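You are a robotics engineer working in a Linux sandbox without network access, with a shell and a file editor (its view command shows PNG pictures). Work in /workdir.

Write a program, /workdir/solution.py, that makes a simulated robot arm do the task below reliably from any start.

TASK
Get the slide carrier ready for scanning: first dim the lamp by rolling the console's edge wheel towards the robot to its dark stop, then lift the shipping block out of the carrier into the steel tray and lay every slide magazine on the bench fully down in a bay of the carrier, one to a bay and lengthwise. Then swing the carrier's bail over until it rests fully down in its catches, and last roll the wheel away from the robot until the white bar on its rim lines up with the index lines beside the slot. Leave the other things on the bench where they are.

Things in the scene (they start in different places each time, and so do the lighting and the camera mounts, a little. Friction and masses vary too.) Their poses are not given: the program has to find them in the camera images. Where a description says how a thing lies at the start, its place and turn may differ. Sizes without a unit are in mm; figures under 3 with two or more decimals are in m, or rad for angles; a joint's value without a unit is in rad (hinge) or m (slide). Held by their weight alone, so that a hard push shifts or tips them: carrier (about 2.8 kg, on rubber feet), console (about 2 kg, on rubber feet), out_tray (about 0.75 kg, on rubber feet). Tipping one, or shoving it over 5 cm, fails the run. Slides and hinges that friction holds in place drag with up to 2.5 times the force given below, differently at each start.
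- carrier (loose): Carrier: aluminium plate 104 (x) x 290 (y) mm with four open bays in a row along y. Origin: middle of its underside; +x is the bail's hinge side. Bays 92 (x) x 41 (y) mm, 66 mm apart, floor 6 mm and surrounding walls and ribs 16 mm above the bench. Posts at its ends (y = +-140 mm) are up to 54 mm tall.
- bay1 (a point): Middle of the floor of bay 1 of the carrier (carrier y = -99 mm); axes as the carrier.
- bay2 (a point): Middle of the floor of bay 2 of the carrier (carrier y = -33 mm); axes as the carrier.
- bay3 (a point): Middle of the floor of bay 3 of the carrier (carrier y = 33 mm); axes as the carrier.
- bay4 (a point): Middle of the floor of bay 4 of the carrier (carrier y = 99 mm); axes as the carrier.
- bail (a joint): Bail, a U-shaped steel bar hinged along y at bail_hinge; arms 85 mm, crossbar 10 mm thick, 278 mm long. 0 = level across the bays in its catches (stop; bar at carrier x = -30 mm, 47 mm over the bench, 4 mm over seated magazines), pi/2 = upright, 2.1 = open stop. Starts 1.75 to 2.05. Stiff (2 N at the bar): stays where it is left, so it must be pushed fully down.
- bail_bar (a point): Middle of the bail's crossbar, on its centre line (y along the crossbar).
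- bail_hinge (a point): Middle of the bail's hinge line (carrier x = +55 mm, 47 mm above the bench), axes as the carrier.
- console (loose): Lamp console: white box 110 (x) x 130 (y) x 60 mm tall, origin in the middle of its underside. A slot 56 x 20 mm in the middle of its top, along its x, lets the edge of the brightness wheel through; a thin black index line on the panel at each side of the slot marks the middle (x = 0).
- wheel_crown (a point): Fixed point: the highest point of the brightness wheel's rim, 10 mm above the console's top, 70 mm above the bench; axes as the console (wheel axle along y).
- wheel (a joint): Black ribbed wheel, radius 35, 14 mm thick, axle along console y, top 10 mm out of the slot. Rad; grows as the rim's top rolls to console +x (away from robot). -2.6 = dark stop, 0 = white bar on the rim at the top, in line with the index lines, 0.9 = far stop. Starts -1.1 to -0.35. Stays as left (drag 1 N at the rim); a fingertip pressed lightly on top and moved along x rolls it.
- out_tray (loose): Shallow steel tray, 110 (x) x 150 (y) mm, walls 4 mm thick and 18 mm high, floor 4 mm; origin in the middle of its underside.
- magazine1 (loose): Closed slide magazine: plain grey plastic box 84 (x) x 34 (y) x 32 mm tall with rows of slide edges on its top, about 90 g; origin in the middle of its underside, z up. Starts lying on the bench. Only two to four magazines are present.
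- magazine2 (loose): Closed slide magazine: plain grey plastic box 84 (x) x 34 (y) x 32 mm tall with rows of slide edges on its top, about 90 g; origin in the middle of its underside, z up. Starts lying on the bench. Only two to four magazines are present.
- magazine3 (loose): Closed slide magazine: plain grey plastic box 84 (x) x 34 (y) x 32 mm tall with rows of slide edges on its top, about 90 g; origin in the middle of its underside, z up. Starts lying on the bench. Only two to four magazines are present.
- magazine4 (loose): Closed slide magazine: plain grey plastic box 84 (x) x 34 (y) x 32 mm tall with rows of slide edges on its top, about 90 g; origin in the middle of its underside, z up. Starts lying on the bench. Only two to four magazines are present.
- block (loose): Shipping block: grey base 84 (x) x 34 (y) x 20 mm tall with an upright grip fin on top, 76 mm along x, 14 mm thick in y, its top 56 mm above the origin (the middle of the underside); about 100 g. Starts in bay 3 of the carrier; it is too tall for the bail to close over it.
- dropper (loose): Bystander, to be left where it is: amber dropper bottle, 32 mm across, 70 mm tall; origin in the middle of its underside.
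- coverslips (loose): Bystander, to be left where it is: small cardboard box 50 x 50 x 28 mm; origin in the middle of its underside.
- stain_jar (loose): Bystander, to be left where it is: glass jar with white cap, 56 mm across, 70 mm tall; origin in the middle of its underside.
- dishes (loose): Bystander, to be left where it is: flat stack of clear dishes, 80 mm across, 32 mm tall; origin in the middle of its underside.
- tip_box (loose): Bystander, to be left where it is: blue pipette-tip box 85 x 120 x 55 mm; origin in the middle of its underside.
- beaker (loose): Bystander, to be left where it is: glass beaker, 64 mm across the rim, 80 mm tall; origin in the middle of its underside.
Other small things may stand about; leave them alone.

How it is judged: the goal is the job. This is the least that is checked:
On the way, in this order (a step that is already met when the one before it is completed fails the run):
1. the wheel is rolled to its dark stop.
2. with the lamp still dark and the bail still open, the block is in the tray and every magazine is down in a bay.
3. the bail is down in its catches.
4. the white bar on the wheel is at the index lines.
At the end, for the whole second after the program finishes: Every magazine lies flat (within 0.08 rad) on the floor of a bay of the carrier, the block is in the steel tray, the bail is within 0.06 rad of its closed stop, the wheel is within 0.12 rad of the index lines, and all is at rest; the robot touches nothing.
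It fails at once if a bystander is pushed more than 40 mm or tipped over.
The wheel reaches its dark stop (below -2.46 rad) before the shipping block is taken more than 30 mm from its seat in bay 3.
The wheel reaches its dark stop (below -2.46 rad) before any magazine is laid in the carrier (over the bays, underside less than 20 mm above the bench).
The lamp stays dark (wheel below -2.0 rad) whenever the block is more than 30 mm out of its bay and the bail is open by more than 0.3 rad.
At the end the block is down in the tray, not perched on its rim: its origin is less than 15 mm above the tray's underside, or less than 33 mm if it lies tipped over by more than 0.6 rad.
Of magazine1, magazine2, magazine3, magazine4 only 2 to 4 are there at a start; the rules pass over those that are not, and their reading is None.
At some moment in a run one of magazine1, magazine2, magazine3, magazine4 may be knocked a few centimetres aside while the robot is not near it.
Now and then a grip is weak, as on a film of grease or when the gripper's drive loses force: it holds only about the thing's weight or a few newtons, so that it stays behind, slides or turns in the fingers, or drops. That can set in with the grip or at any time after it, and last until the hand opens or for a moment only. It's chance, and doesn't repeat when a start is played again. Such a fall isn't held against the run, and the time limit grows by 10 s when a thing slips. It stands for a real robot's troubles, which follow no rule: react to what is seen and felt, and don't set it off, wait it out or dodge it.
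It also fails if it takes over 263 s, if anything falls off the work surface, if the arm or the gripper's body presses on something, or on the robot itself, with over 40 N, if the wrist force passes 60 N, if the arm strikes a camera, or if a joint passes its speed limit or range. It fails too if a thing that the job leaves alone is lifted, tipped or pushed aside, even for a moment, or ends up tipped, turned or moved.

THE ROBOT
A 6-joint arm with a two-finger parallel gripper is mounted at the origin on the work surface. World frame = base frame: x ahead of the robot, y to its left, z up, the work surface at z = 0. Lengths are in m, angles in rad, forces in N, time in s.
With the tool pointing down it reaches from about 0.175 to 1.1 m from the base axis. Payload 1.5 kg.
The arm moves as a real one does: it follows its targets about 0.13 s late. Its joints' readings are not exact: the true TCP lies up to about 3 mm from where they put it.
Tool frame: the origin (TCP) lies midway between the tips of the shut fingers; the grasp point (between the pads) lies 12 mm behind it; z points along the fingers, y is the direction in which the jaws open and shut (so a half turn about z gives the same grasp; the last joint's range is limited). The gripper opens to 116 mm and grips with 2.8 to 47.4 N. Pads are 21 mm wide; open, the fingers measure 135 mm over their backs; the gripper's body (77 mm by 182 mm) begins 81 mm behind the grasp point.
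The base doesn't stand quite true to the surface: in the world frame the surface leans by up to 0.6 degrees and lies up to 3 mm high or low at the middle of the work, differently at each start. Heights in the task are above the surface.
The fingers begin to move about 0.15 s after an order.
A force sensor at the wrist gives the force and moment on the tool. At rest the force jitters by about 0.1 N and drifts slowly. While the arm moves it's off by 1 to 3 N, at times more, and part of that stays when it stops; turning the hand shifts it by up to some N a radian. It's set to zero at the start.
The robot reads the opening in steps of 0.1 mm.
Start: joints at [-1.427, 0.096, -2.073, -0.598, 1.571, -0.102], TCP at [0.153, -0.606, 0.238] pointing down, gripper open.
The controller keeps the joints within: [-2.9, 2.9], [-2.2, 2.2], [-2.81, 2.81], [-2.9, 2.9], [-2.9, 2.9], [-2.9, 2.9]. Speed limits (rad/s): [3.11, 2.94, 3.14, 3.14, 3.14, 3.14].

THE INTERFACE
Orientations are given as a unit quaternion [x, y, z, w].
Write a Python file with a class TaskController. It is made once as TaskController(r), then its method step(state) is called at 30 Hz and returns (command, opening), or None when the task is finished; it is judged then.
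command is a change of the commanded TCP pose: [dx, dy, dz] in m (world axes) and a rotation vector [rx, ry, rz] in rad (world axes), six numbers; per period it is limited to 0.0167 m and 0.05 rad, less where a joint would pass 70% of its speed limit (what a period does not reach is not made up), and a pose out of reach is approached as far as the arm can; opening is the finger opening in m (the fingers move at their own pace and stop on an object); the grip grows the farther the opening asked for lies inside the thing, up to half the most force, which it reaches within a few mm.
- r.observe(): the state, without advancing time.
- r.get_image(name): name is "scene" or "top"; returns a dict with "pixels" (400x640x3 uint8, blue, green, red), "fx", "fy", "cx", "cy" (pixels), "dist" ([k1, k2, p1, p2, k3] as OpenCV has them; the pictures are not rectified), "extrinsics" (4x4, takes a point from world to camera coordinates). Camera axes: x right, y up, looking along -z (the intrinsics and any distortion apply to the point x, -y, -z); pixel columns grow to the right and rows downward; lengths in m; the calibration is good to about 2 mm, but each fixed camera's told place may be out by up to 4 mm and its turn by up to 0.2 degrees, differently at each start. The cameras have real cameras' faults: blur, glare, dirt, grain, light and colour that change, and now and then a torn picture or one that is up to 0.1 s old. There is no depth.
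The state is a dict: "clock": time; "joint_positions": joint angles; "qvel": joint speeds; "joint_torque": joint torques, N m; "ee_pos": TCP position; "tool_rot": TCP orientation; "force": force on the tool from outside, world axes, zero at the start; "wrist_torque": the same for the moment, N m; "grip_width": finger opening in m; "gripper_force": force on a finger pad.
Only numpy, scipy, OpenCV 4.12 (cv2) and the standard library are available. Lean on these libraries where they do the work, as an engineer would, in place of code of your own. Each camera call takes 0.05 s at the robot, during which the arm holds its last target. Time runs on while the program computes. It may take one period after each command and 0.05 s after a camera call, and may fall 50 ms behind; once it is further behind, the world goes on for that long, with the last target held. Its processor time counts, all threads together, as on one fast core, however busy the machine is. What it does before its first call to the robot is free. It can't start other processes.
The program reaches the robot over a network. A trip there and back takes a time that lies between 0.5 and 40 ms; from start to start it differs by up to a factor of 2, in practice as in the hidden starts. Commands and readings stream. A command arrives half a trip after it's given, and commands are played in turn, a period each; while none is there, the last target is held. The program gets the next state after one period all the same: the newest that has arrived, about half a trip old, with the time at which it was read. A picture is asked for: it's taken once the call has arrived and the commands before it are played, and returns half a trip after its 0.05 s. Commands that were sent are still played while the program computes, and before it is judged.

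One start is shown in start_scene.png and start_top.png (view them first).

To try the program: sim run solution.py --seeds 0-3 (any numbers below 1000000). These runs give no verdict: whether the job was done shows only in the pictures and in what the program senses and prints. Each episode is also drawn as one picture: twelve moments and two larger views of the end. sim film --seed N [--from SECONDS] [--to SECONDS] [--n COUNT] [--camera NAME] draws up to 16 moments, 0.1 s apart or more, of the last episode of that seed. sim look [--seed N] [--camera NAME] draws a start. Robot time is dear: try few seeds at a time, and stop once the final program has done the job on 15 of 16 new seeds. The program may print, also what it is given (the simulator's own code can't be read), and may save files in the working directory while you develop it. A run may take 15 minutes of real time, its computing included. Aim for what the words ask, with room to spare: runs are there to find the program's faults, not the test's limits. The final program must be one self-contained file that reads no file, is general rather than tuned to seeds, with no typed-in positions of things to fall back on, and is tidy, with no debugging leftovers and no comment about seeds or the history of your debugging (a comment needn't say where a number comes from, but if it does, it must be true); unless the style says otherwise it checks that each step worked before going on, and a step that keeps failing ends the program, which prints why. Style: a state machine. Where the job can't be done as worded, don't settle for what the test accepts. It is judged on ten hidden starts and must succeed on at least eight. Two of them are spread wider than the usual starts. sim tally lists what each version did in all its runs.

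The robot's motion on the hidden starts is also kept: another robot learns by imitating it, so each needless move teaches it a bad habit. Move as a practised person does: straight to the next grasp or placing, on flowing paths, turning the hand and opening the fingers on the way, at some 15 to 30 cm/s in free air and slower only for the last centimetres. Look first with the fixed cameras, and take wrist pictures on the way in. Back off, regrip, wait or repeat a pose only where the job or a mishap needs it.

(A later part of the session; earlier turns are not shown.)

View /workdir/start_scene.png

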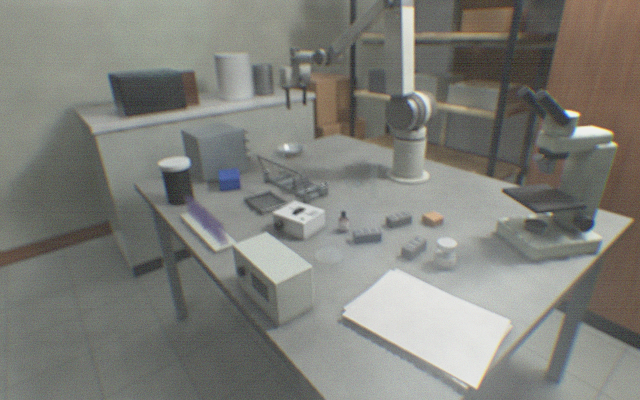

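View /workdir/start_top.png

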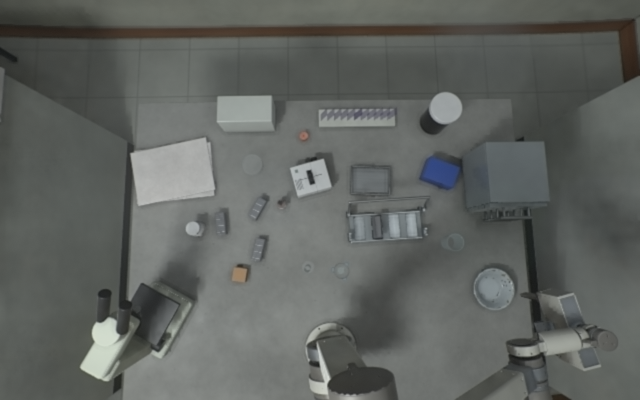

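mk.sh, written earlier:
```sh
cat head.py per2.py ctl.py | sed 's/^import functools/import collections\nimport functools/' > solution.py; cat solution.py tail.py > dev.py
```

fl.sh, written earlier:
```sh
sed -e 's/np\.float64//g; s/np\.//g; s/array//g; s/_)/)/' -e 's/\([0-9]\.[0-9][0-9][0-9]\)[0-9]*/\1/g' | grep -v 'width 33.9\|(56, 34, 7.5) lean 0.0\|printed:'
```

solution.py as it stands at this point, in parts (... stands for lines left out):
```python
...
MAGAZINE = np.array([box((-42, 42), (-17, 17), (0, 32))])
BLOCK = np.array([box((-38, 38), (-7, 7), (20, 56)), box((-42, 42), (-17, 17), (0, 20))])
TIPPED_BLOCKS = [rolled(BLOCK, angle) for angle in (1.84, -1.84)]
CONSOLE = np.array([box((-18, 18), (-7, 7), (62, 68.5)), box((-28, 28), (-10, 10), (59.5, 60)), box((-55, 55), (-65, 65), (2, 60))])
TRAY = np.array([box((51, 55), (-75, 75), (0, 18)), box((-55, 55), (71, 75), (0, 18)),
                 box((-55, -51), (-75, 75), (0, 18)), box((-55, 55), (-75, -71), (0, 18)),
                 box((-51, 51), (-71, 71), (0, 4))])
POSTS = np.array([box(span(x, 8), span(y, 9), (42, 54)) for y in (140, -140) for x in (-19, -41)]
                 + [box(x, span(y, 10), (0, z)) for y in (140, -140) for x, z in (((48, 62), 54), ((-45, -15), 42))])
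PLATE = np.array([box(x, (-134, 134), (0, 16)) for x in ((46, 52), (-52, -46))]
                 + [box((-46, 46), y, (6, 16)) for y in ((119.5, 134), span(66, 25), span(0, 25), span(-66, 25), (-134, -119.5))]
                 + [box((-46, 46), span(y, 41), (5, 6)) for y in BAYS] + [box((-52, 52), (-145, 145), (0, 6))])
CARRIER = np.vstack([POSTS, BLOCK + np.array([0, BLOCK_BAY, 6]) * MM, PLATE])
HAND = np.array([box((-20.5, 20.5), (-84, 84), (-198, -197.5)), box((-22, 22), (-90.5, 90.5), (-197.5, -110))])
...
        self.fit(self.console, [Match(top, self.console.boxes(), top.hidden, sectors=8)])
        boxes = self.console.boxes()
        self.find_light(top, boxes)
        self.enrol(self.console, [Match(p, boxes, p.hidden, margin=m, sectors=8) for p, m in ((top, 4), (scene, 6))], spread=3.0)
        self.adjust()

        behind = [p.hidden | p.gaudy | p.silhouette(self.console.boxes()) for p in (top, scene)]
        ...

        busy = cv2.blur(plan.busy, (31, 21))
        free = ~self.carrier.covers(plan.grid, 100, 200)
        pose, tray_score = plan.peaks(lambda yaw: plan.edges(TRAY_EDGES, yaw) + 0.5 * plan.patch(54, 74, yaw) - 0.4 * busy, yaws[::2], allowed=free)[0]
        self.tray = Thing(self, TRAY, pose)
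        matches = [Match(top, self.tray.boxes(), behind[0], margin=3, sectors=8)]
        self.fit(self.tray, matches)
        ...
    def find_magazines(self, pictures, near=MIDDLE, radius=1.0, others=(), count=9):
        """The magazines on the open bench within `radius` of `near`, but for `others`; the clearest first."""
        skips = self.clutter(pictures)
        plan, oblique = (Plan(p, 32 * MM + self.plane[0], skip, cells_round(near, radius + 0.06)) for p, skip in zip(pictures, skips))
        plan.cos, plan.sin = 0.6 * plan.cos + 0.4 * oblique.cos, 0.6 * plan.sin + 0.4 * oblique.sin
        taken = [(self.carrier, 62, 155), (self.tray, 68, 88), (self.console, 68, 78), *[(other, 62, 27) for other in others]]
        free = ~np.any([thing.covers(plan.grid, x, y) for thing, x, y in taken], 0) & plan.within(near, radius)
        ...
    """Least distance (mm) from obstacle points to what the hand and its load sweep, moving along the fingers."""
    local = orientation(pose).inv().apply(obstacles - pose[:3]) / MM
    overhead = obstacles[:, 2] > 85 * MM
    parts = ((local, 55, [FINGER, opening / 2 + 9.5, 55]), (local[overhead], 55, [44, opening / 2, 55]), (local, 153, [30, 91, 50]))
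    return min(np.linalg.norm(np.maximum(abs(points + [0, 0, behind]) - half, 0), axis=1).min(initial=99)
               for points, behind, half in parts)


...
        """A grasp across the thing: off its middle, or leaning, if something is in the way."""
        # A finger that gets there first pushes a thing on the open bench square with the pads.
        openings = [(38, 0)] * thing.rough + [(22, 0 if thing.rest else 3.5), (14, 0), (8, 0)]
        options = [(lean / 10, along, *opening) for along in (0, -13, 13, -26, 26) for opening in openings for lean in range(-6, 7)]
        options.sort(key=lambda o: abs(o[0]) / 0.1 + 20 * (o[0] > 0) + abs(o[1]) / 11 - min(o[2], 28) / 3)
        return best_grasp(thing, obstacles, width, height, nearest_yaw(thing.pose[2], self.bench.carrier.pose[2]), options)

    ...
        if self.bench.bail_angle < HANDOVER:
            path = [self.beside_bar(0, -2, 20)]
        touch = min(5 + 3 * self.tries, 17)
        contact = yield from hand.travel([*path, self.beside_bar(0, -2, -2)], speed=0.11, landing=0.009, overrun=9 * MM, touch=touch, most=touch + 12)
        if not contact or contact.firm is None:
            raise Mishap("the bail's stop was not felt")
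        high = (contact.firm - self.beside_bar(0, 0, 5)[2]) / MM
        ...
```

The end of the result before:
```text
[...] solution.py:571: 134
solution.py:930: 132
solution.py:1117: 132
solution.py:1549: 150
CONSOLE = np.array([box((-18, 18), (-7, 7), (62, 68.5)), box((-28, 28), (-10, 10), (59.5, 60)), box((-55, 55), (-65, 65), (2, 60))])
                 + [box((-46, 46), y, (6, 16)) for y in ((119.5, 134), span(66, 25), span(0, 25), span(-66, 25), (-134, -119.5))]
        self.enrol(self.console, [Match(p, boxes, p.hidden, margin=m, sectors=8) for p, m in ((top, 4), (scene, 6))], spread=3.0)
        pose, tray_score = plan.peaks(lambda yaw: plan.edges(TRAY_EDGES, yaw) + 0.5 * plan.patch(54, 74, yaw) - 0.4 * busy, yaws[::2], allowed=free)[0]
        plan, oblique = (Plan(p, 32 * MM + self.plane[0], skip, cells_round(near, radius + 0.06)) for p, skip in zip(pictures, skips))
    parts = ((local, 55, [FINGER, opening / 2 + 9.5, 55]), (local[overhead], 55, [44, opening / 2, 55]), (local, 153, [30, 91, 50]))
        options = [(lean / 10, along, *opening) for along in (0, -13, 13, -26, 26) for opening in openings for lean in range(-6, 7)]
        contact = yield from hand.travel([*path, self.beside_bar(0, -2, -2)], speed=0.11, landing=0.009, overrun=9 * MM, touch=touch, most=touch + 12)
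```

```bash
cd /workdir && python3 - <<'E'
def rep(a,b,n=1):
    global s
    assert s.count(a)>=1,a
    s=s.replace(a,b) if n==0 else s.replace(a,b,n)
s=open('per2.py').read()
rep("(59.5, 60)), box((-55, 55), (-65, 65), (2, 60))])","(59.5, 60)),\n                    box((-55, 55), (-65, 65), (2, 60))])")
rep("+ [box((-46, 46), y, (6, 16)) for y in ((119.5,","+ [box((-46, 46), y, (6, 16))\n                    for y in ((119.5,")
rep("""        self.enrol(self.console, [Match(p, boxes, p.hidden, margin=m, sectors=8) for p, m in ((top, 4), (scene, 6))], spread=3.0)
""","""        matches = [Match(p, boxes, p.hidden, margin=margin, sectors=8) for p, margin in ((top, 4), (scene, 6))]
        self.enrol(self.console, matches, spread=3.0)
""")
rep("- 0.4 * busy, yaws[::2], allowed=free)[0]","- 0.4 * busy,\n                                      yaws[::2], allowed=free)[0]")
rep("""        plan, oblique = (Plan(p, 32 * MM + self.plane[0], skip, cells_round(near, radius + 0.06)) for p, skip in zip(pictures, skips))
""","""        cells = cells_round(near, radius + 0.06)
        plan, oblique = (Plan(p, 32 * MM + self.plane[0], skip, cells) for p, skip in zip(pictures, skips))
""")
open('per2.py','w').write(s)
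s=open('ctl.py').read()
rep("""    parts = ((local, 55, [FINGER, opening / 2 + 9.5, 55]), (local[overhead], 55, [44, opening / 2, 55]), (local, 153, [30, 91, 50]))
""","""    fingers = local, 55, [FINGER, opening / 2 + 9.5, 55]
    load = local[overhead], 55, [44, opening / 2, 55]
    body = local, 153, [30, 91, 50]
""")
rep("for points, behind, half in parts)","for points, behind, half in (fingers, load, body))")
rep("(0, -13, 13, -26, 26) for opening in openings for lean","(0, -13, 13, -26, 26)\n                   for opening in openings for lean")
rep("speed=0.11, landing=0.009, overrun=9 * MM, touch=touch, most=touch + 12)","speed=0.11, landing=0.009,\n                                         overrun=9 * MM, touch=touch, most=touch + 12)")
open('ctl.py','w').write(s.rstrip()+"\n")
s=open('mot.py').read(); open('mot.py','w').write(s.rstrip()+"\n\n\n")
s=open('per2.py').read(); open('per2.py','w').write(s.rstrip()+"\n")
E
sh mk.sh; sed -n '/^class TaskController/,$p' solution.py
```

```bash
cd /workdir && sim run dev.py --seeds 130-135 | sh fl.sh
```

```text
class TaskController:
    def __init__(self, r):
        cv2.setNumThreads(1)
        self.robot = r
        self.hand = Hand(r.observe())
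        self.bench = self.block = None
        self.magazines, self.seated, self.free_bays = [], [], list(BAYS)
        self.home = self.usual_stripes = None  # of the magazines as first seen
        self.wheel_angle = 0.0  # counted from the start until the dark stop has been felt
        self.bay_error = np.array([-1.5, 0, 0])  # from where the bays are seen to where magazines fit them, mm
        self.held = self.pick_place = None  # the middle of the load in the hand's axes; where it was taken
        self.bend = 0.06  # how widely the corners of the way to and from a grasp are rounded
        self.roll, self.rolling = 0.0, False  # the turn that rights a magazine on its side; whether it is held for that
        self.perched = False  # the magazine in work would not go down into its bay
        self.lost_at, self.stayed = None, False  # where a thing went missing; whether it just stayed behind
        self.decoys = []  # findings of it that proved false
        self.tries, self.trouble = 0, None
        self.machine = self.run()

    def step(self, state):
        before, self.hand.state = self.hand.position, state
        if self.bench:
            self.follow_wheel(before, self.hand.position)
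        try:
            next(self.machine)
        except StopIteration:
            return None
        return self.hand.command()

    def run(self):
        """The state machine. After a mishap a state is tried again, or with empty fingers hands over to its fallback."""
        fallbacks = {self.check_wheel: self.set_wheel}
        fallbacks |= dict.fromkeys((self.pick_block, self.place_block), self.find_block)
        fallbacks |= dict.fromkeys((self.pick_magazine, self.place_magazine, self.shift_magazine, self.check_seat),
                                   self.find_magazine)
        visits = collections.Counter()
        state = self.survey
        while state:
            visits[state, len(self.seated)] += 1
            self.tries = visits[state, len(self.seated)]
            if self.tries > TRIES:
                self.say(f"giving up after {TRIES} tries of {state.__name__}; the last trouble: {self.trouble}")
                return
            try:
                state = yield from state()
            except Mishap as mishap:
                self.note_trouble(f"{state.__name__}: {mishap}")
                dropped = isinstance(mishap, Dropped)
                if dropped or self.hand.held_width:
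                    self.lost_at = self.hand.position
                self.stayed = dropped and np.linalg.norm(self.lost_at - self.pick_place) < 0.06
                yield from self.back_off()
                if not self.hand.held_width:
                    state = fallbacks.get(state, state)
        self.say("the carrier is ready for scanning")

    # -- helpers

    def say(self, text):
        print(f"{self.hand.state['clock']:6.1f} s  {text}")

    def note_trouble(self, text):
        self.trouble = text
        self.say(text)

    def look(self, frames=1, cameras=2):
        shots = [[self.robot.get_image(name) for _ in range(frames)] for name in ("top", "scene")[:cameras]]
        if self.bench is None:
            self.bench = Bench([Camera(shots[0][0], blur=0.75), Camera(shots[1][0], blur=1.0)])
        state = self.robot.observe()
        return [Picture(camera, s, state) for camera, s in zip(self.bench.cameras, shots)]

    def calibrate(self, pictures):
        self.bench.sight_hand(pictures)
        self.bench.adjust()

    def above(self, place, mm):
        return np.r_[place[:2], self.bench.height(place) + mm * MM, place[3:]]

    def altitude(self):
        """Height of the fingertips above the bench, mm."""
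        return (self.hand.position[2] - self.bench.height(self.hand.position)) / MM

    def route(self, goal, hang=0.0):
        """Way up from here, across and down to `goal`, for a load that hangs `hang` mm below the fingertips."""
        carrier, bail, start = self.bench.carrier, self.bench.bail_angle, self.hand.pose
        askew = max(abs(np.sin(pose[3] - carrier.pose[2])) * carrier.covers(pose, 250, 220) for pose in (start, goal))
        reach = 20 + 25 * bool(hang) + 50 * askew

        def meets_bail(places):
            x, y = np.vstack([carrier.local(np.linspace(a, b, 60)) for a, b in zip(places, places[1:])]).T
            return bail > 0.3 and ((abs(y) < 185) & (x > HINGE[0] - 3 - reach) & (x < bail_bar(bail)[0] + 8 + reach)).any()

        places = [start[:2], goal[:2]]
        ends = carrier.local(np.array(places))
        if meets_bail(places):
            side = np.sign(ends[abs(ends[:, 1]).argmax(), 1])
            detour = [places[0], carrier.at(-10, side * 200)[:2], places[1]]
            if abs(ends[:, 1]).max() > 185 and not meets_bail(detour):
                places = detour
        # Swing round the base rather than cutting in towards it, where glassware may stand.
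        line = np.vstack([np.linspace(a, b, 30) for a, b in zip(places, places[1:])])
        radii = np.linalg.norm(line, axis=1)
        least = min(radii[0], radii[-1], 0.45)
        if radii.min() < least - 0.015:
            places.insert(radii.argmin() // 30 + 1, line[radii.argmin()] * least / radii.min())
        height = (HIGH_FLIGHT if meets_bail(places) else LOW_FLIGHT) + hang
        if np.linalg.norm(goal[:2] - start[:2]) < 0.02 and abs(goal[3:] - start[3:]).max() < 0.3:
            height = max(self.altitude(), (goal[2] - self.bench.height(goal)) / MM + 25)
        way = [self.above(place, height) for place in places]
        first = self.way_out(height) if start[2] < way[0][2] else []
        last = [] if goal[2] > way[-1][2] else [way[-1] if hang else self.along_fingers(goal, height)]
        return [*first, *way[1:-1], *last, goal]

    def along_fingers(self, pose, mm):
        """The pose reached by drawing back along the fingers to `mm` above the bench."""
        back = orientation(pose).apply(UP)
        return pose + np.r_[back * (self.above(pose, mm)[2] - pose[2]) / back[2], 0, 0]

    def way_out(self, mm):
        """Way up to `mm` above the bench: clear of a bay's walls first, then back along the fingers."""
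        clear = self.hand.pose + np.r_[12 * MM * UP, 0, 0]
        return [clear, self.along_fingers(clear, mm)] if clear[4] and clear[2] < (mm - 20) * MM else [self.above(clear, mm)]

    def back_off(self):
        """After a mishap: lets go of a load that is near the ground, and draws back from any contact."""
        hand = self.hand
        if hand.held_width and self.altitude() + self.held_middle(hand.pose)[2] / MM < 60:
            yield from self.release(hand.held_width / MM + 14)
        if self.bench and (self.altitude() < 60 or np.linalg.norm(hand.force) > 3):
            with contextlib.suppress(Mishap):
                yield from hand.travel([self.along_fingers(hand.pose, self.altitude() + 25)], speed=0.15)

    # -- grasping

    def others(self, thing):
        return [other for other in (self.block, *self.magazines, *self.seated) if other is not thing]

    def side_grasp(self, thing, obstacles, width, height):
        """A grasp across the thing: off its middle, or leaning, if something is in the way."""
        # A finger that gets there first pushes a thing on the open bench square with the pads.
        openings = [(38, 0)] * thing.rough + [(22, 0 if thing.rest else 3.5), (14, 0), (8, 0)]
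        options = [(lean / 10, along, *opening) for along in (0, -13, 13, -26, 26)
                   for opening in openings for lean in range(-6, 7)]
        options.sort(key=lambda o: abs(o[0]) / 0.1 + 20 * (o[0] > 0) + abs(o[1]) / 11 - min(o[2], 28) / 3)
        return best_grasp(thing, obstacles, width, height, nearest_yaw(thing.pose[2], self.bench.carrier.pose[2]), options)

    def end_grasp(self, thing, obstacles, height, leans):
        options = [(lean, 0, spare, 0) for spare in (28, 18, 10)[not thing.rough:] for lean in leans]
        return best_grasp(thing, obstacles, 84, height, nearest_yaw(thing.pose[2] + np.pi / 2, self.hand.pose[3]), options)

    def take(self, thing, grasp, obstacles):
        """Goes to a grasp and shuts the fingers, looking at the hand meanwhile."""
        hand, bench = self.hand, self.bench
        self.lost_at = thing.at()
        tall = obstacles[obstacles[:, 2] > grasp.pose[2] + 0.02]
        self.bend = 0.02 if thing.rough else 0.03 if thing.covers(tall, 62, 45).any() else 0.06
        if np.linalg.norm(grasp.pose[:2] - hand.pose[:2]) < 0.1:
            hand.opening = grasp.opening * MM
            yield from hand.wait(0.23)
            yield from hand.fingers_still()
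        depth = thing.boxes()[..., 2].max() - grasp.pose[2] + 10 * MM * thing.rough
        contact = yield from hand.travel(self.route(grasp.pose), self.bend, landing=0.014 if thing.rough else 0.022,
                                         overrun=depth, touch=3, most=8, opening=grasp.opening * MM)
        if contact and contact.firm is not None:
            thing.bumps.append(hand.position + contact.lever)
            if thing.rough and len(thing.bumps) > 1:
                self.decoys.append(thing)
            raise Mishap("a finger landed on something")
        slack = 3 if grasp.width < 50 else 10  # end on, the block may be caught by its fin
        hand.opening = (grasp.width - slack - 6) * MM
        yield from hand.wait(0.17)
        pictures = self.look()
        self.calibrate(pictures)
        if not thing.rest:
            bench.remember(pictures, [thing, *self.magazines])
        yield
        yield from hand.fingers_still()
        width = hand.state["grip_width"] / MM
        if abs(width - grasp.width) > slack:
            self.decoys.append(thing)
            yield from self.release(grasp.opening)
            raise Mishap(f"the fingers shut to {width:.0f} mm instead of {grasp.width}")
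        hand.held_width, hand.slipped = width * MM, False
        self.held = orientation(hand.pose).inv().apply(thing.at(z=thing.rest + 16) - hand.position) * [1, 0, 1]
        thing.pose[:2] = (hand.position + self.held_middle(hand.pose))[:2]
        self.decoys = []
        self.pick_place = hand.position - thing.rest * MM * UP
        return width

    def held_middle(self, pose):
        """From the fingertips to the point 16 mm above the underside of the thing held."""
        return orientation(pose).apply(self.held)

    def pose_to_rest(self, spot, yaw, lean):
        """The hand's pose that has the thing held standing on `spot`."""
        pose = np.r_[spot + 16 * MM * UP, yaw, lean]
        pose[:3] -= self.held_middle(pose)
        return pose

    def lower(self, path, clear):
        """Follows a path that ends where the load should come to rest, slowly for the last `clear` mm.
        Returns the contact, if any, with its heights in mm above that end."""
        hand, floor = self.hand, path[-1][2]
        goal = path[-1] - np.r_[4 * MM * UP, 0, 0]
        contact = yield from hand.travel([*path[:-1], goal], self.bend, landing=0.015, overrun=(clear + 4) * MM,
                                         touch=PRESSED, floor=floor, most=PRESSED + 12)
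        hand.pose[2] = max(hand.pose[2], floor - 1 * MM)  # or the fingers would open against the walls of a bay
        if not contact:
            return None
        first, firm = ((z - floor) / MM if z is not None else None for z in (contact.first, contact.firm))
        return contact._replace(first=first, firm=firm)

    def note_landing(self, contact, floor):
        """A load that has not shifted in the fingers stands as high here, on a `floor` mm thick, as where it was taken."""
        if -4 < contact.first < 3 and not self.hand.slipped:
            self.bench.note_touch(self.hand.position - floor * MM * UP, self.pick_place)

    def release(self, width, look=False):
        """Opens the fingers to `width` mm. With `look`, returns the next state, chosen from pictures taken meanwhile."""
        hand, state = self.hand, None
        hand.held_width, hand.opening = None, width * MM
        yield from hand.wait(0.1 if look and self.magazines else 0.23)
        if look and self.magazines:
            pictures = self.look()
            self.calibrate(pictures)
            state = self.next_magazine(pictures)
            yield
        yield from hand.fingers_still()
        return state or self.swing_bail

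    def track(self, index, pictures):
        """Follows a magazine that may have been knocked aside. False if it has gone and cannot be found."""
        magazine = self.magazines[index]
        if False not in self.bench.still_there(magazine, pictures):
            return True
        for found in self.bench.find_magazines(pictures, magazine.pose, 0.12, self.others(magazine), count=3):
            moved = np.linalg.norm(found.pose[:2] - magazine.pose[:2]) / MM
            if moved > 3:
                self.say(f"a magazine has moved by {moved:.0f} mm")
                self.magazines[index] = found
            return True
        self.lost_at, self.stayed = magazine.at(), False
        return False

    def next_magazine(self, pictures):
        """The state that deals with the next magazine, if one is left."""
        if not self.magazines:
            return self.swing_bail
        return self.pick_magazine if self.track(0, pictures) else self.find_magazine

    def relocate(self, thing, models):
        """Moves the arm out of the cameras' way and finds a thing again. Returns it and the pictures."""
        hand, bench, near = self.hand, self.bench, self.lost_at
        bearing = np.arctan2(near[1], near[0])
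        first = 1 if bearing < 0.1 else -1
        for side, radius in ((first, 0.17), (-first, 0.3)):
            view = np.clip(bearing + 0.55 * side, -0.8, 0.75)
            view = np.r_[0.48 * turn(view)[:, 0], hand.pose[3], 0]
            yield from hand.travel(self.route(self.above(view, HIGH_FLIGHT)))
            yield from hand.wait(0.2)
            pictures = self.look(frames=2)
            for index, magazine in enumerate(self.magazines):
                if magazine is not thing:
                    self.track(index, pictures)
            self.lost_at = near
            trusted = thing.pictures and thing not in self.decoys and len(thing.bumps) < 3
            if trusted and bench.still_there(thing, pictures)[0]:
                return thing, pictures
            found = bench.search(models, pictures, near, radius, self.others(thing), self.decoys)
            if found:
                return found, pictures
        self.decoys = []
        raise Mishap("it is nowhere to be seen")

    # -- states: the first look

    def survey(self):
        pictures = self.look(frames=2)
        yield
        bench = self.bench
        missing = bench.find_fixtures(*pictures)
        self.magazines = bench.find_magazines(pictures)[:4]
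        if missing or len(self.magazines) < 2:
< truncated lines 285-307 >
...l."""
        console = self.bench.console
        if self.hand.force[2] > 1.5 and console.covers(now, 32, 10) and self.altitude() < 80:
            start, end = rim_contact(console.local(np.array([before, now]))[:, 0])[1]
            self.wheel_angle = max(self.wheel_angle + TRACTION * (end - start), WHEEL_DARK)

    def touch_wheel(self, u):
        """Sets the fingertip on the rim, `u` mm from its crown."""
        hand, landing = self.hand, self.wheel_pose(u, -8)
        if np.linalg.norm(hand.pose[:2] - landing[:2]) < 0.07:
            path = [self.above(hand.pose, 80), self.above(landing, 80), landing]
        else:
            path = self.route(landing)
        contact = yield from hand.travel(path, landing=0.02, overrun=9 * MM, touch=2.0, opening=0.0)
        if not contact or contact.firm is None:
            self.calibrate(self.look())
            raise Mishap("the fingertip did not meet the wheel")

    def stroke(self, target):
        """Rolls the wheel towards the angle `target` with one stroke. Returns whether it got there or met a stop."""
        hand, console = self.hand, self.bench.console
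        way, u = np.sign(target - self.wheel_angle), console.local(hand.pose)[0]
        offset = np.r_[hand.pose[:2], hand.position[2] - 1.3 * MM, hand.pose[3:]] - self.wheel_pose(u)
        along = turn(console.pose[2])[:, 0]
        speed, crown, blocked = 0.0, [], 0
        for _ in range(150):
            here = console.local(hand.position)[0]
            angle, ahead, up = rim_contact(here)[0], hand.force @ along, hand.force[2]
            drag = -way * (ahead * np.cos(angle) - up * np.sin(angle))
            blocked = blocked + 1 if drag > 3.0 + 0.17 * up else 0
            if up > 3 and abs(here) < FINGER - 3:
                crown.append(hand.position)
            to_target, to_end = way * (target - self.wheel_angle) * WHEEL_RADIUS, STROKE - way * here
            left = min(to_target, to_end) - 0.15 * speed  # the arm lags behind its orders
            if blocked >= 4 or left < 0.3:
                break
            speed = min(speed + 6, 40 if way > 0 and u < -FINGER else 50, 7 + 4 * left)
            u += way * speed * PERIOD
            offset[2] += np.clip(2.5 * (up - PRESS), -15, 10) * MM * PERIOD
            sag = np.interp(u, (8, 16), (0, SAG))
            hand.pose = self.wheel_pose(u) + offset - np.r_[sag * UP, 0, 0]
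            yield
        if len(crown) > 4:
            self.bench.note_touch(np.median(crown, 0) - (WHEEL_AXLE + WHEEL_RADIUS) * MM * UP)
        if blocked >= 4:
            hand.pose[:3] = hand.position + 5 * MM * UP
        return blocked >= 4 or to_target < to_end + 1

    def dim_lamp(self):
        for _ in range(4):
            yield from self.touch_wheel(STROKE - 1.5)
            stopped = yield from self.stroke(-np.inf)
            if stopped and self.wheel_angle < -1.3:
                self.say(f"the wheel met its dark stop after {-self.wheel_angle:.2f} rad")
                self.wheel_angle = WHEEL_DARK
                return self.pick_block
        raise Mishap("the wheel's dark stop was not felt")

    def set_wheel(self):
        for _ in range(4):
            travel = abs(self.wheel_angle) * WHEEL_RADIUS
            if travel < 2:
                break
            yield from self.touch_wheel(np.sign(self.wheel_angle) * min(max(travel - FINGER, travel / 2), STROKE))
            if (yield from self.stroke(0.0)):
                break
        return self.check_wheel

    def check_wheel(self):
        hand, console = self.hand, self.bench.console
        aside = np.r_[console.pose[:2] + [-0.02, -0.13], hand.pose[2:]]
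        yield from hand.travel([self.above(hand.pose, max(self.altitude(), 105)), self.above(aside, 130)])
        angle = self.bench.find_wheel_bar(self.look(frames=2, cameras=1)[0])
        if angle is None:
            yield from hand.wait(0.5)
            raise Mishap("the white bar does not show")
        self.wheel_angle = angle
        if abs(angle) > 0.07:
            raise Mishap(f"the white bar is {angle:+.2f} rad off")
        self.say(f"the white bar is {angle:+.2f} rad from the index lines")
        return None

    # -- states: the block

    def pick_block(self):
        block = self.block
        obstacles = self.bench.obstacles(block, self.others(block))
        if np.ptp(block.model[..., 2]) > 50 * MM:
            grasp = self.side_grasp(block, obstacles, 14, BLOCK_GRIP)
        else:
            grasp = self.end_grasp(block, obstacles, MAGAZINE_GRIP, LEANS)
        yield from self.take(block, grasp, obstacles)
        return self.place_block

    def place_block(self):
        hand, bench, tray, carrier = self.hand, self.bench, self.bench.tray, self.bench.carrier
        tilt = abs(hand.pose[4])
        goal = self.pose_to_rest(tray.at(z=4), tray.pose[2], 0)
        hang = 16 - self.held_middle(goal)[2] / MM + 30 * tilt
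        # If the bail overhangs the tray, come down beyond it and move in underneath.
        beyond = max(bail_bar(bench.bail_angle)[0] + 62 - carrier.local(goal)[0], 0) * MM
        outside = goal + np.r_[beyond * turn(carrier.pose[2])[:, 0], 0, 0]
        path = [*self.way_out(HIGH_FLIGHT + hang), self.above(outside, HIGH_FLIGHT + hang)]
        if beyond:
            path += [self.above(outside, hang + 65), self.above(goal, hang + 40)]
        contact = yield from self.lower([*path, goal], 7 + 35 * tilt)
        down = contact and not contact.sideways and (contact.firm is None or contact.firm < (15 if hand.slipped else 5))
        if not down or self.block.rough:
            self.note_trouble("the block was not felt to sit flat in the tray")
            self.block.pictures = None
            yield from self.release(hand.held_width / MM + 18)
            self.lost_at, self.stayed = hand.position, False
            return self.find_block
        self.say("the block is in the tray")
        self.note_landing(contact, 4)
        self.block = Thing(bench, self.block.model + (4 - self.block.rest) * MM * UP, tray.pose)
        return (yield from self.release(hand.held_width / MM + 18, look=True))

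    def find_block(self):
        if self.stayed:
            return self.pick_block
        self.block, pictures = yield from self.relocate(self.block, [BLOCK, *TIPPED_BLOCKS])
        if self.bench.tray.covers(self.block.boxes(), 53, 73).all():
            self.say("the block is in the tray")
            return self.next_magazine(pictures)
        return self.pick_block

    # -- states: the magazines

    def pick_magazine(self):
        magazine = self.magazines[0]
        obstacles = self.bench.obstacles(magazine, self.others(magazine))
        height = MAGAZINE_GRIP
        if magazine.rest < 6 and self.bench.carrier.covers(magazine.pose, 90, 180):
            height += 6 - magazine.rest
        grasp, self.rolling = self.side_grasp(magazine, obstacles, 34, height), False
        if not magazine.upright and not magazine.rest:
            other = self.end_grasp(magazine, obstacles, 8, [self.roll / 2] if self.roll else [-ROLL / 2, ROLL / 2])
            if other.room > 3:
                grasp, self.roll, self.rolling = other, 2 * other.pose[4], True
        if grasp.room < 2.5:
            other = self.end_grasp(magazine, obstacles, height, LEANS)
            grasp = other if other.room > grasp.room + 1 else grasp
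        width = yield from self.take(magazine, grasp, obstacles)
        magazine.upright &= width > 33
        if magazine.upright and grasp.width == 34 and grasp.pose[4] <= 0 and not self.perched:
            return self.place_magazine
        return self.shift_magazine

    def place_magazine(self):
        """Lowers a magazine into the nearest free bay, and feels its way in if it meets the rim."""
        hand, carrier, magazine = self.hand, self.bench.carrier, self.magazines[0]
        bay = min(self.free_bays, key=lambda y: abs(y - carrier.local(hand.pose)[1]))
        if hand.pose[4] < -0.25:  # a leaning hand keeps as far as it can from what stands near the base
            bay = max(self.free_bays, key=lambda y: np.linalg.norm(carrier.at(0, y)))

        def seat(shift):
            spot = carrier.at(*([0, bay, 6] + self.bay_error + shift))
            return self.pose_to_rest(spot, carrier.pose[2], hand.pose[4])

        shift = np.zeros(3)
        path = self.route(seat(shift), 16 - self.held_middle(seat(shift))[2] / MM)
        for attempt in range(5):
            contact = yield from self.lower(path, 11)
            if not contact or contact.firm is None or contact.sideways or contact.first < -3.5 or magazine.rough:
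                break
            if (contact.firm < 2.5 and not hand.slipped) if attempt else contact.first < 3:
                self.bay_error[:2] += np.clip(0.6 * shift[:2], -2.5, 2.5) * (abs(shift[0]) < 5)
                if not attempt:
                    self.note_landing(contact, 6)
                self.note_seated(bay)
                return (yield from self.release(48, look=True))
            if hand.slipped or contact.firm < 2.5 or not attempt and contact.first < 7:
                break
            side = np.sign(contact.lever @ turn(carrier.pose[2]))
            if not attempt:  # the floor lies 10 mm below the rim
                shift[2] = min(contact.first - 10, 2)
            if contact.firm > 7:  # a long side lies on a rib
                shift[1] = -shift[1] or -3.2 * side[1]
            else:  # one end lies on a rail, and the magazine has turned in the fingers until the other met the floor
                shift[0] += 6 * np.sign(shift[0]) or -4.5 * side[0]
            raised = hand.position[2] + 4 * MM
            path = [*(np.r_[pose[:2], raised, pose[3:]] for pose in (hand.pose, seat(shift))), seat(shift)]
        self.magazines[0] = self.bench.in_bay(MAGAZINE, bay)
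        yield from self.release(54)
        return self.check_seat

    def note_seated(self, bay):
        self.magazines.pop(0)
        self.free_bays.remove(bay)
        self.roll, self.decoys = 0.0, []
        self.seated.append(self.bench.in_bay(MAGAZINE, bay))
        self.say(f"a magazine is down in bay {len(BAYS) - BAYS.index(bay)}")

    def shift_magazine(self):
        """Sets down a magazine that cannot go into a bay as it is held, rolling it over if it is held for that."""
        hand, magazine = self.hand, self.magazines[0]
        spot = self.bench.free_spot(self.home, self.others(magazine))
        goal = self.pose_to_rest(spot, hand.pose[3], hand.pose[4] - self.rolling * self.roll)
        self.note_trouble("a magazine has to be " + ("rolled over" if self.rolling else "set down and taken afresh"))
        yield from self.lower(self.route(goal, 25), 12)
        yield from self.release(hand.held_width / MM + 16)
        self.lost_at, self.stayed, self.perched = spot, False, False
        return self.find_magazine

    def find_magazine(self):
        if self.stayed:
            return self.pick_magazine
        magazine, _ = yield from self.relocate(self.magazines[0], [MAGAZINE])
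        magazine.upright = self.bench.stripes(magazine, 33) > 0.35 * self.usual_stripes
        self.magazines[0] = magazine
        if magazine.rest and self.bench.carrier.covers(magazine.pose, 90, 180):  # its height is a guess: take it low down
            magazine.model, magazine.rest = MAGAZINE + 6 * MM * UP, 6
        return self.check_seat if magazine.upright and self.bay_under(magazine) else self.pick_magazine

    def bay_under(self, magazine):
        carrier = self.bench.carrier
        x, y = carrier.local(magazine.pose)
        askew = nearest_yaw(magazine.pose[2], carrier.pose[2]) - carrier.pose[2]
        return next((bay for bay in self.free_bays if abs(x) < 8 and abs(y - bay) < 8 and abs(askew) < 0.15), None)

    def check_seat(self):
        """Shuts the fingers just above a magazine that lies over a bay. They only meet it if it is perched."""
        hand, carrier, magazine = self.hand, self.bench.carrier, self.magazines[0]
        bay = self.bay_under(magazine)
        goal = np.r_[carrier.at(0, bay, 41), carrier.pose[2], 0]
        self.lost_at = goal[:3]
        path = [goal] if np.linalg.norm(goal[:3] - hand.position) < 0.04 else self.route(goal)
        yield from hand.travel(path, landing=0.03, opening=54 * MM)
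        hand.opening = 26 * MM
        yield from hand.wait(0.3)
        yield from hand.fingers_still()
        self.perched = hand.state["grip_width"] > 28 * MM
        if self.perched:
            self.note_trouble("a magazine is perched on the rim of its bay")
            self.magazines[0] = self.bench.in_bay(MAGAZINE, bay)
            yield from self.release(56)
            return self.pick_magazine
        self.note_seated(bay)
        return self.next_magazine(self.look())

    # -- states: the bail

    def beside_bar(self, angle, x, z):
        carrier, bar = self.bench.carrier, bail_bar(angle) + [x, z]
        return np.r_[carrier.at(bar[0], 0, bar[1]), carrier.pose[2], 0]

    def swing_bail(self):
        """Pushes the bar over with the side of the fingers. They slide down it all the way, so that
        friction helps it along and presses the carrier to the bench."""
        hand, side = self.hand, FINGER + 5
        bail = BAIL_OPEN if self.trouble else self.bench.bail_angle  # a mishap may have nudged it
        behind = self.beside_bar(bail + 0.1, side + 4, -7)
        path = [self.above(hand.pose, HIGH_FLIGHT - 5), self.above(behind, HIGH_FLIGHT - 5), behind]
        yield from hand.travel(path, radius=0.03, opening=0.0)
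        share = np.linspace(0, 1, 14)
        angles = bail + share * (HANDOVER - bail)
        yield from hand.travel([self.beside_bar(a, side, -7 - 4 * s - 10 * s ** 4) for a, s in zip(angles, share)], speed=0.12)
        return self.press_bail

    def press_bail(self):
        """Lifts the fingertips onto the bar and presses it home, sliding forwards so that it cannot jam."""
        hand, side = self.hand, FINGER + 5
        path = [hand.pose + np.r_[turn(hand.pose[3]) @ [16 * MM, 0, 6 * MM], 0, 0],
                self.beside_bar(HANDOVER, side + 14, 17), self.beside_bar(HANDOVER, 13, 15)]
        path += [self.beside_bar(a, x, 5) for a, x in zip(np.linspace(HANDOVER, 0, 7), (4, 1.5, 0, -1, -1.5, -2, -2))]
        if self.bench.bail_angle < HANDOVER:
            path = [self.beside_bar(0, -2, 20)]
        touch = min(5 + 3 * self.tries, 17)
        contact = yield from hand.travel([*path, self.beside_bar(0, -2, -2)], speed=0.11, landing=0.009,
                                         overrun=9 * MM, touch=touch, most=touch + 12)
        if not contact or contact.firm is None:
            raise Mishap("the bail's stop was not felt")
        high = (contact.firm - self.beside_bar(0, 0, 5)[2]) / MM
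        self.bench.bail_angle = max(high / 85, 0.0)
        if high > 3:
            raise Mishap(f"the bail stopped {high:.0f} mm short of its catches")
        self.say("the bail is down in its catches")
        return self.set_wheel
```

```text
seed 130: ran (68.1 s, 1.12 s of it while the program computed)
  peaks (forces smoothed over 0.04 s; joint_speed as a share of its limit): {'wrist_N': 34.7, 'joint_speed': 0.32}
       0.2 s  found 3 magazines; the bail stands at 1.89 rad
       9.2 s  the wheel met its dark stop after 1.86 rad
      17.0 s  landed Contact(first=(-0.631), lever=([-0.003, -0.012,  0.        ]), firm=(-0.631), sideways=False) False
      17.0 s  the block is in the tray
      26.4 s  landed Contact(first=(-0.215), lever=([-0.022, -0.007,  0.        ]), firm=(-0.215), sideways=False) False
      26.4 s  a magazine is down in bay 4
      35.9 s  landed Contact(first=(-0.232), lever=([ 0.009,  0.005, -0.        ]), firm=(-1.091), sideways=False) False
      35.9 s  a magazine is down in bay 3
      41.7 s  place_magazine: it slipped out of the fingers
      43.2 s  magazine found [-94. 602.] 0.0 0.26 of 0.29
      52.0 s  landed Contact(first=(0.760), lever=([-0.047 , -0.016,  0.        ]), firm=(0.760), sideways=False) False
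      52.0 s  a magazine is down in bay 2
      57.4 s  press_bail: the bail stopped 4 mm short of its catches
      58.8 s  press_bail: the bail stopped 4 mm short of its catches
      60.3 s  press_bail: the bail stopped 4 mm short of its catches
      61.8 s  press_bail: the bail stopped 4 mm short of its catches
      63.4 s  press_bail: the bail stopped 4 mm short of its catches
      64.9 s  press_bail: the bail stopped 4 mm short of its catches
      66.4 s  press_bail: the bail stopped 4 mm short of its catches
      66.8 s  giving up after 7 tries of press_bail; the last trouble: press_bail: the bail stopped 4 mm short of its catches
    logs/r225015_17950.pkl
seed 131: ran (58.49 s, 1.21 s of it while the program computed)
  peaks (forces smoothed over 0.04 s; joint_speed as a share of its limit): {'wrist_N': 22.87, 'joint_speed': 0.29}
       0.2 s  found 3 magazines; the bail stands at 1.83 rad
       9.6 s  the wheel met its dark stop after 2.19 rad
      17.1 s  landed Contact(first=(-1.074), lever=([ 0.003, -0.015,  0.        ]), firm=(-1.074), sideways=False) False
      17.1 s  the block is in the tray
      25.6 s  landed Contact(first=(0.844), lever=([ 0.000, -0.017,  0.        ]), firm=(0.844), sideways=False) False
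      25.6 s  a magazine is down in bay 4
      34.3 s  landed Contact(first=(1.288), lever=([-0.007, -0.005 ,  0.        ]), firm=(1.137), sideways=False) False
      34.3 s  a magazine is down in bay 3
      43.9 s  landed Contact(first=(-0.589), lever=([-0.005, -0.000,  0.        ]), firm=(-0.589), sideways=False) False
      43.9 s  a magazine is down in bay 2
      49.2 s  bail +0.3
      49.2 s  the bail is down in its catches
      57.0 s  wheel reckoned at -0.016, seen at -0.050
      57.0 s  the white bar is -0.05 rad from the index lines
      57.0 s  the carrier is ready for scanning
    logs/r225003_17955.pkl
seed 132: ran (49.39 s, 1.06 s of it while the program computed)
  peaks (forces smoothed over 0.04 s; joint_speed as a share of its limit): {'wrist_N': 22.8, 'joint_speed': 0.27}
       0.2 s  found 2 magazines; the bail stands at 1.85 rad
       9.6 s  the wheel met its dark stop after 2.22 rad
      17.1 s  landed Contact(first=(0.504), lever=([ 0.001 , -0.008,  0.        ]), firm=(0.504), sideways=False) False
      17.1 s  the block is in the tray
      17.5 s  grasp [13.  3.] (56, 34, (6.757)) lean 0.0
      22.1 s  width 34.1
      25.8 s  landed Contact(first=(4.570), lever=([-0.046, -0.013,  0.        ]), firm=(2.340), sideways=False) True
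      27.3 s  pinch 26.1
      27.3 s  a magazine is down in bay 4
      35.3 s  landed Contact(first=(2.322), lever=([ 0.003,  0.008, -0.        ]), firm=(2.305), sideways=False) False
      35.3 s  a magazine is down in bay 3
      40.6 s  bail +1.8
      40.6 s  the bail is down in its catches
      47.9 s  wheel reckoned at +0.010, seen at -0.002
      47.9 s  the white bar is -0.00 rad from the index lines
      47.9 s  the carrier is ready for scanning
    logs/r224995_17952.pkl
seed 133: ran (54.98 s, 1.15 s of it while the program computed)
  peaks (forces smoothed over 0.04 s; joint_speed as a share of its limit): {'wrist_N': 21.32, 'joint_speed': 0.28}
       0.2 s  found 3 magazines; the bail stands at 1.75 rad
       9.6 s  the wheel met its dark stop after 1.83 rad
      16.9 s  landed Contact(first=(-1.187), lever=([ 0.012, -0.028,  0.        ]), firm=(-1.187), sideways=False) False
      16.9 s  the block is in the tray
      24.6 s  landed Contact(first=(0.067), lever=([ 0.007,  0.000, -0.        ]), firm=(0.067), sideways=False) False
      24.6 s  a magazine is down in bay 4
      32.1 s  landed Contact(first=(-0.496), lever=([ 0.004,  0.000, -0.        ]), firm=(-0.496), sideways=False) False
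      32.1 s  a magazine is down in bay 3
      41.0 s  landed Contact(first=(0.195), lever=([-0.009, -0.001,  0.        ]), firm=(0.051), sideways=False) False
      41.0 s  a magazine is down in bay 2
      46.1 s  bail +2.0
      46.1 s  the bail is down in its catches
      53.5 s  wheel reckoned at -0.015, seen at 0.003
      53.5 s  the white bar is +0.00 rad from the index lines
      53.5 s  the carrier is ready for scanning
    logs/r224999_17951.pkl
seed 134: ran (49.42 s, 1.26 s of it while the program computed)
  peaks (forces smoothed over 0.04 s; joint_speed as a share of its limit): {'wrist_N': 18.47, 'joint_speed': 0.44}
       0.2 s  found 2 magazines; the bail stands at 1.87 rad
       9.8 s  the wheel met its dark stop after 1.94 rad
      18.0 s  landed Contact(first=(-2.968), lever=([-0.016, -0.005,  0.        ]), firm=(-3.020), sideways=False) False
      18.0 s  the block is in the tray
      26.0 s  landed Contact(first=(-0.171), lever=([ 0.006,  0.005, -0.        ]), firm=(-0.171), sideways=False) False
      26.0 s  a magazine is down in bay 4
      26.1 s  a magazine has moved by 63 mm
      26.4 s  grasp [-13.   4.] (56, 34, (7.269)) lean -0.1
      30.6 s  width 34.9
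      34.9 s  landed Contact(first=(-0.085), lever=([ 0.017 ,  0.026, -0.        ]), firm=(-0.085), sideways=False) False
      34.9 s  a magazine is down in bay 3
      40.3 s  bail +1.4
      40.3 s  the bail is down in its catches
      48.0 s  wheel reckoned at -0.020, seen at -0.037
      48.0 s  the white bar is -0.04 rad from the index lines
      48.0 s  the carrier is ready for scanning
    logs/r225034_22052.pkl
seed 135: ran (56.56 s, 1.2 s of it while the program computed)
  peaks (forces smoothed over 0.04 s; joint_speed as a share of its limit): {'wrist_N': 33.26, 'joint_speed': 0.34}
       0.2 s  found 2 magazines; the bail stands at 2.01 rad
       9.7 s  the wheel met its dark stop after 2.16 rad
      17.4 s  landed Contact(first=(-1.385), lever=([ 0.028, -0.033,  0.        ]), firm=(-1.385), sideways=False) False
      17.4 s  the block is in the tray
      25.5 s  landed Contact(first=(2.010), lever=([ 0.005 , -0.009,  0.        ]), firm=(1.988), sideways=False) False
      25.5 s  a magazine is down in bay 4
      34.3 s  landed Contact(first=(0.994), lever=([ 0.002, -0.000,  0.        ]), firm=(0.994), sideways=False) False
      34.3 s  a magazine is down in bay 3
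      39.7 s  press_bail: the bail stopped 3 mm short of its catches
      41.2 s  press_bail: the bail stopped 3 mm short of its catches
      42.9 s  press_bail: the bail stopped 3 mm short of its catches
      44.5 s  press_bail: the bail stopped 3 mm short of its catches
      46.0 s  press_bail: the bail stopped 3 mm short of its catches
      47.7 s  bail +3.0
      47.7 s  the bail is down in its catches
      55.1 s  wheel reckoned at +0.005, seen at 0.006
      55.1 s  the white bar is +0.01 rad from the index lines
      55.1 s  the carrier is ready for scanning
    logs/r225038_22581.pkl
seed 130 drawn, picture: /workdir/pics/film_103_130.png
seed 131 drawn, picture: /workdir/pics/film_103_131.png
seed 132 drawn, picture: /workdir/pics/film_103_132.png
seed 133 drawn, picture: /workdir/pics/film_103_133.png
seed 134 drawn, picture: /workdir/pics/film_103_134.png
seed 135 drawn, picture: /workdir/pics/film_103_135.png
6 run
```

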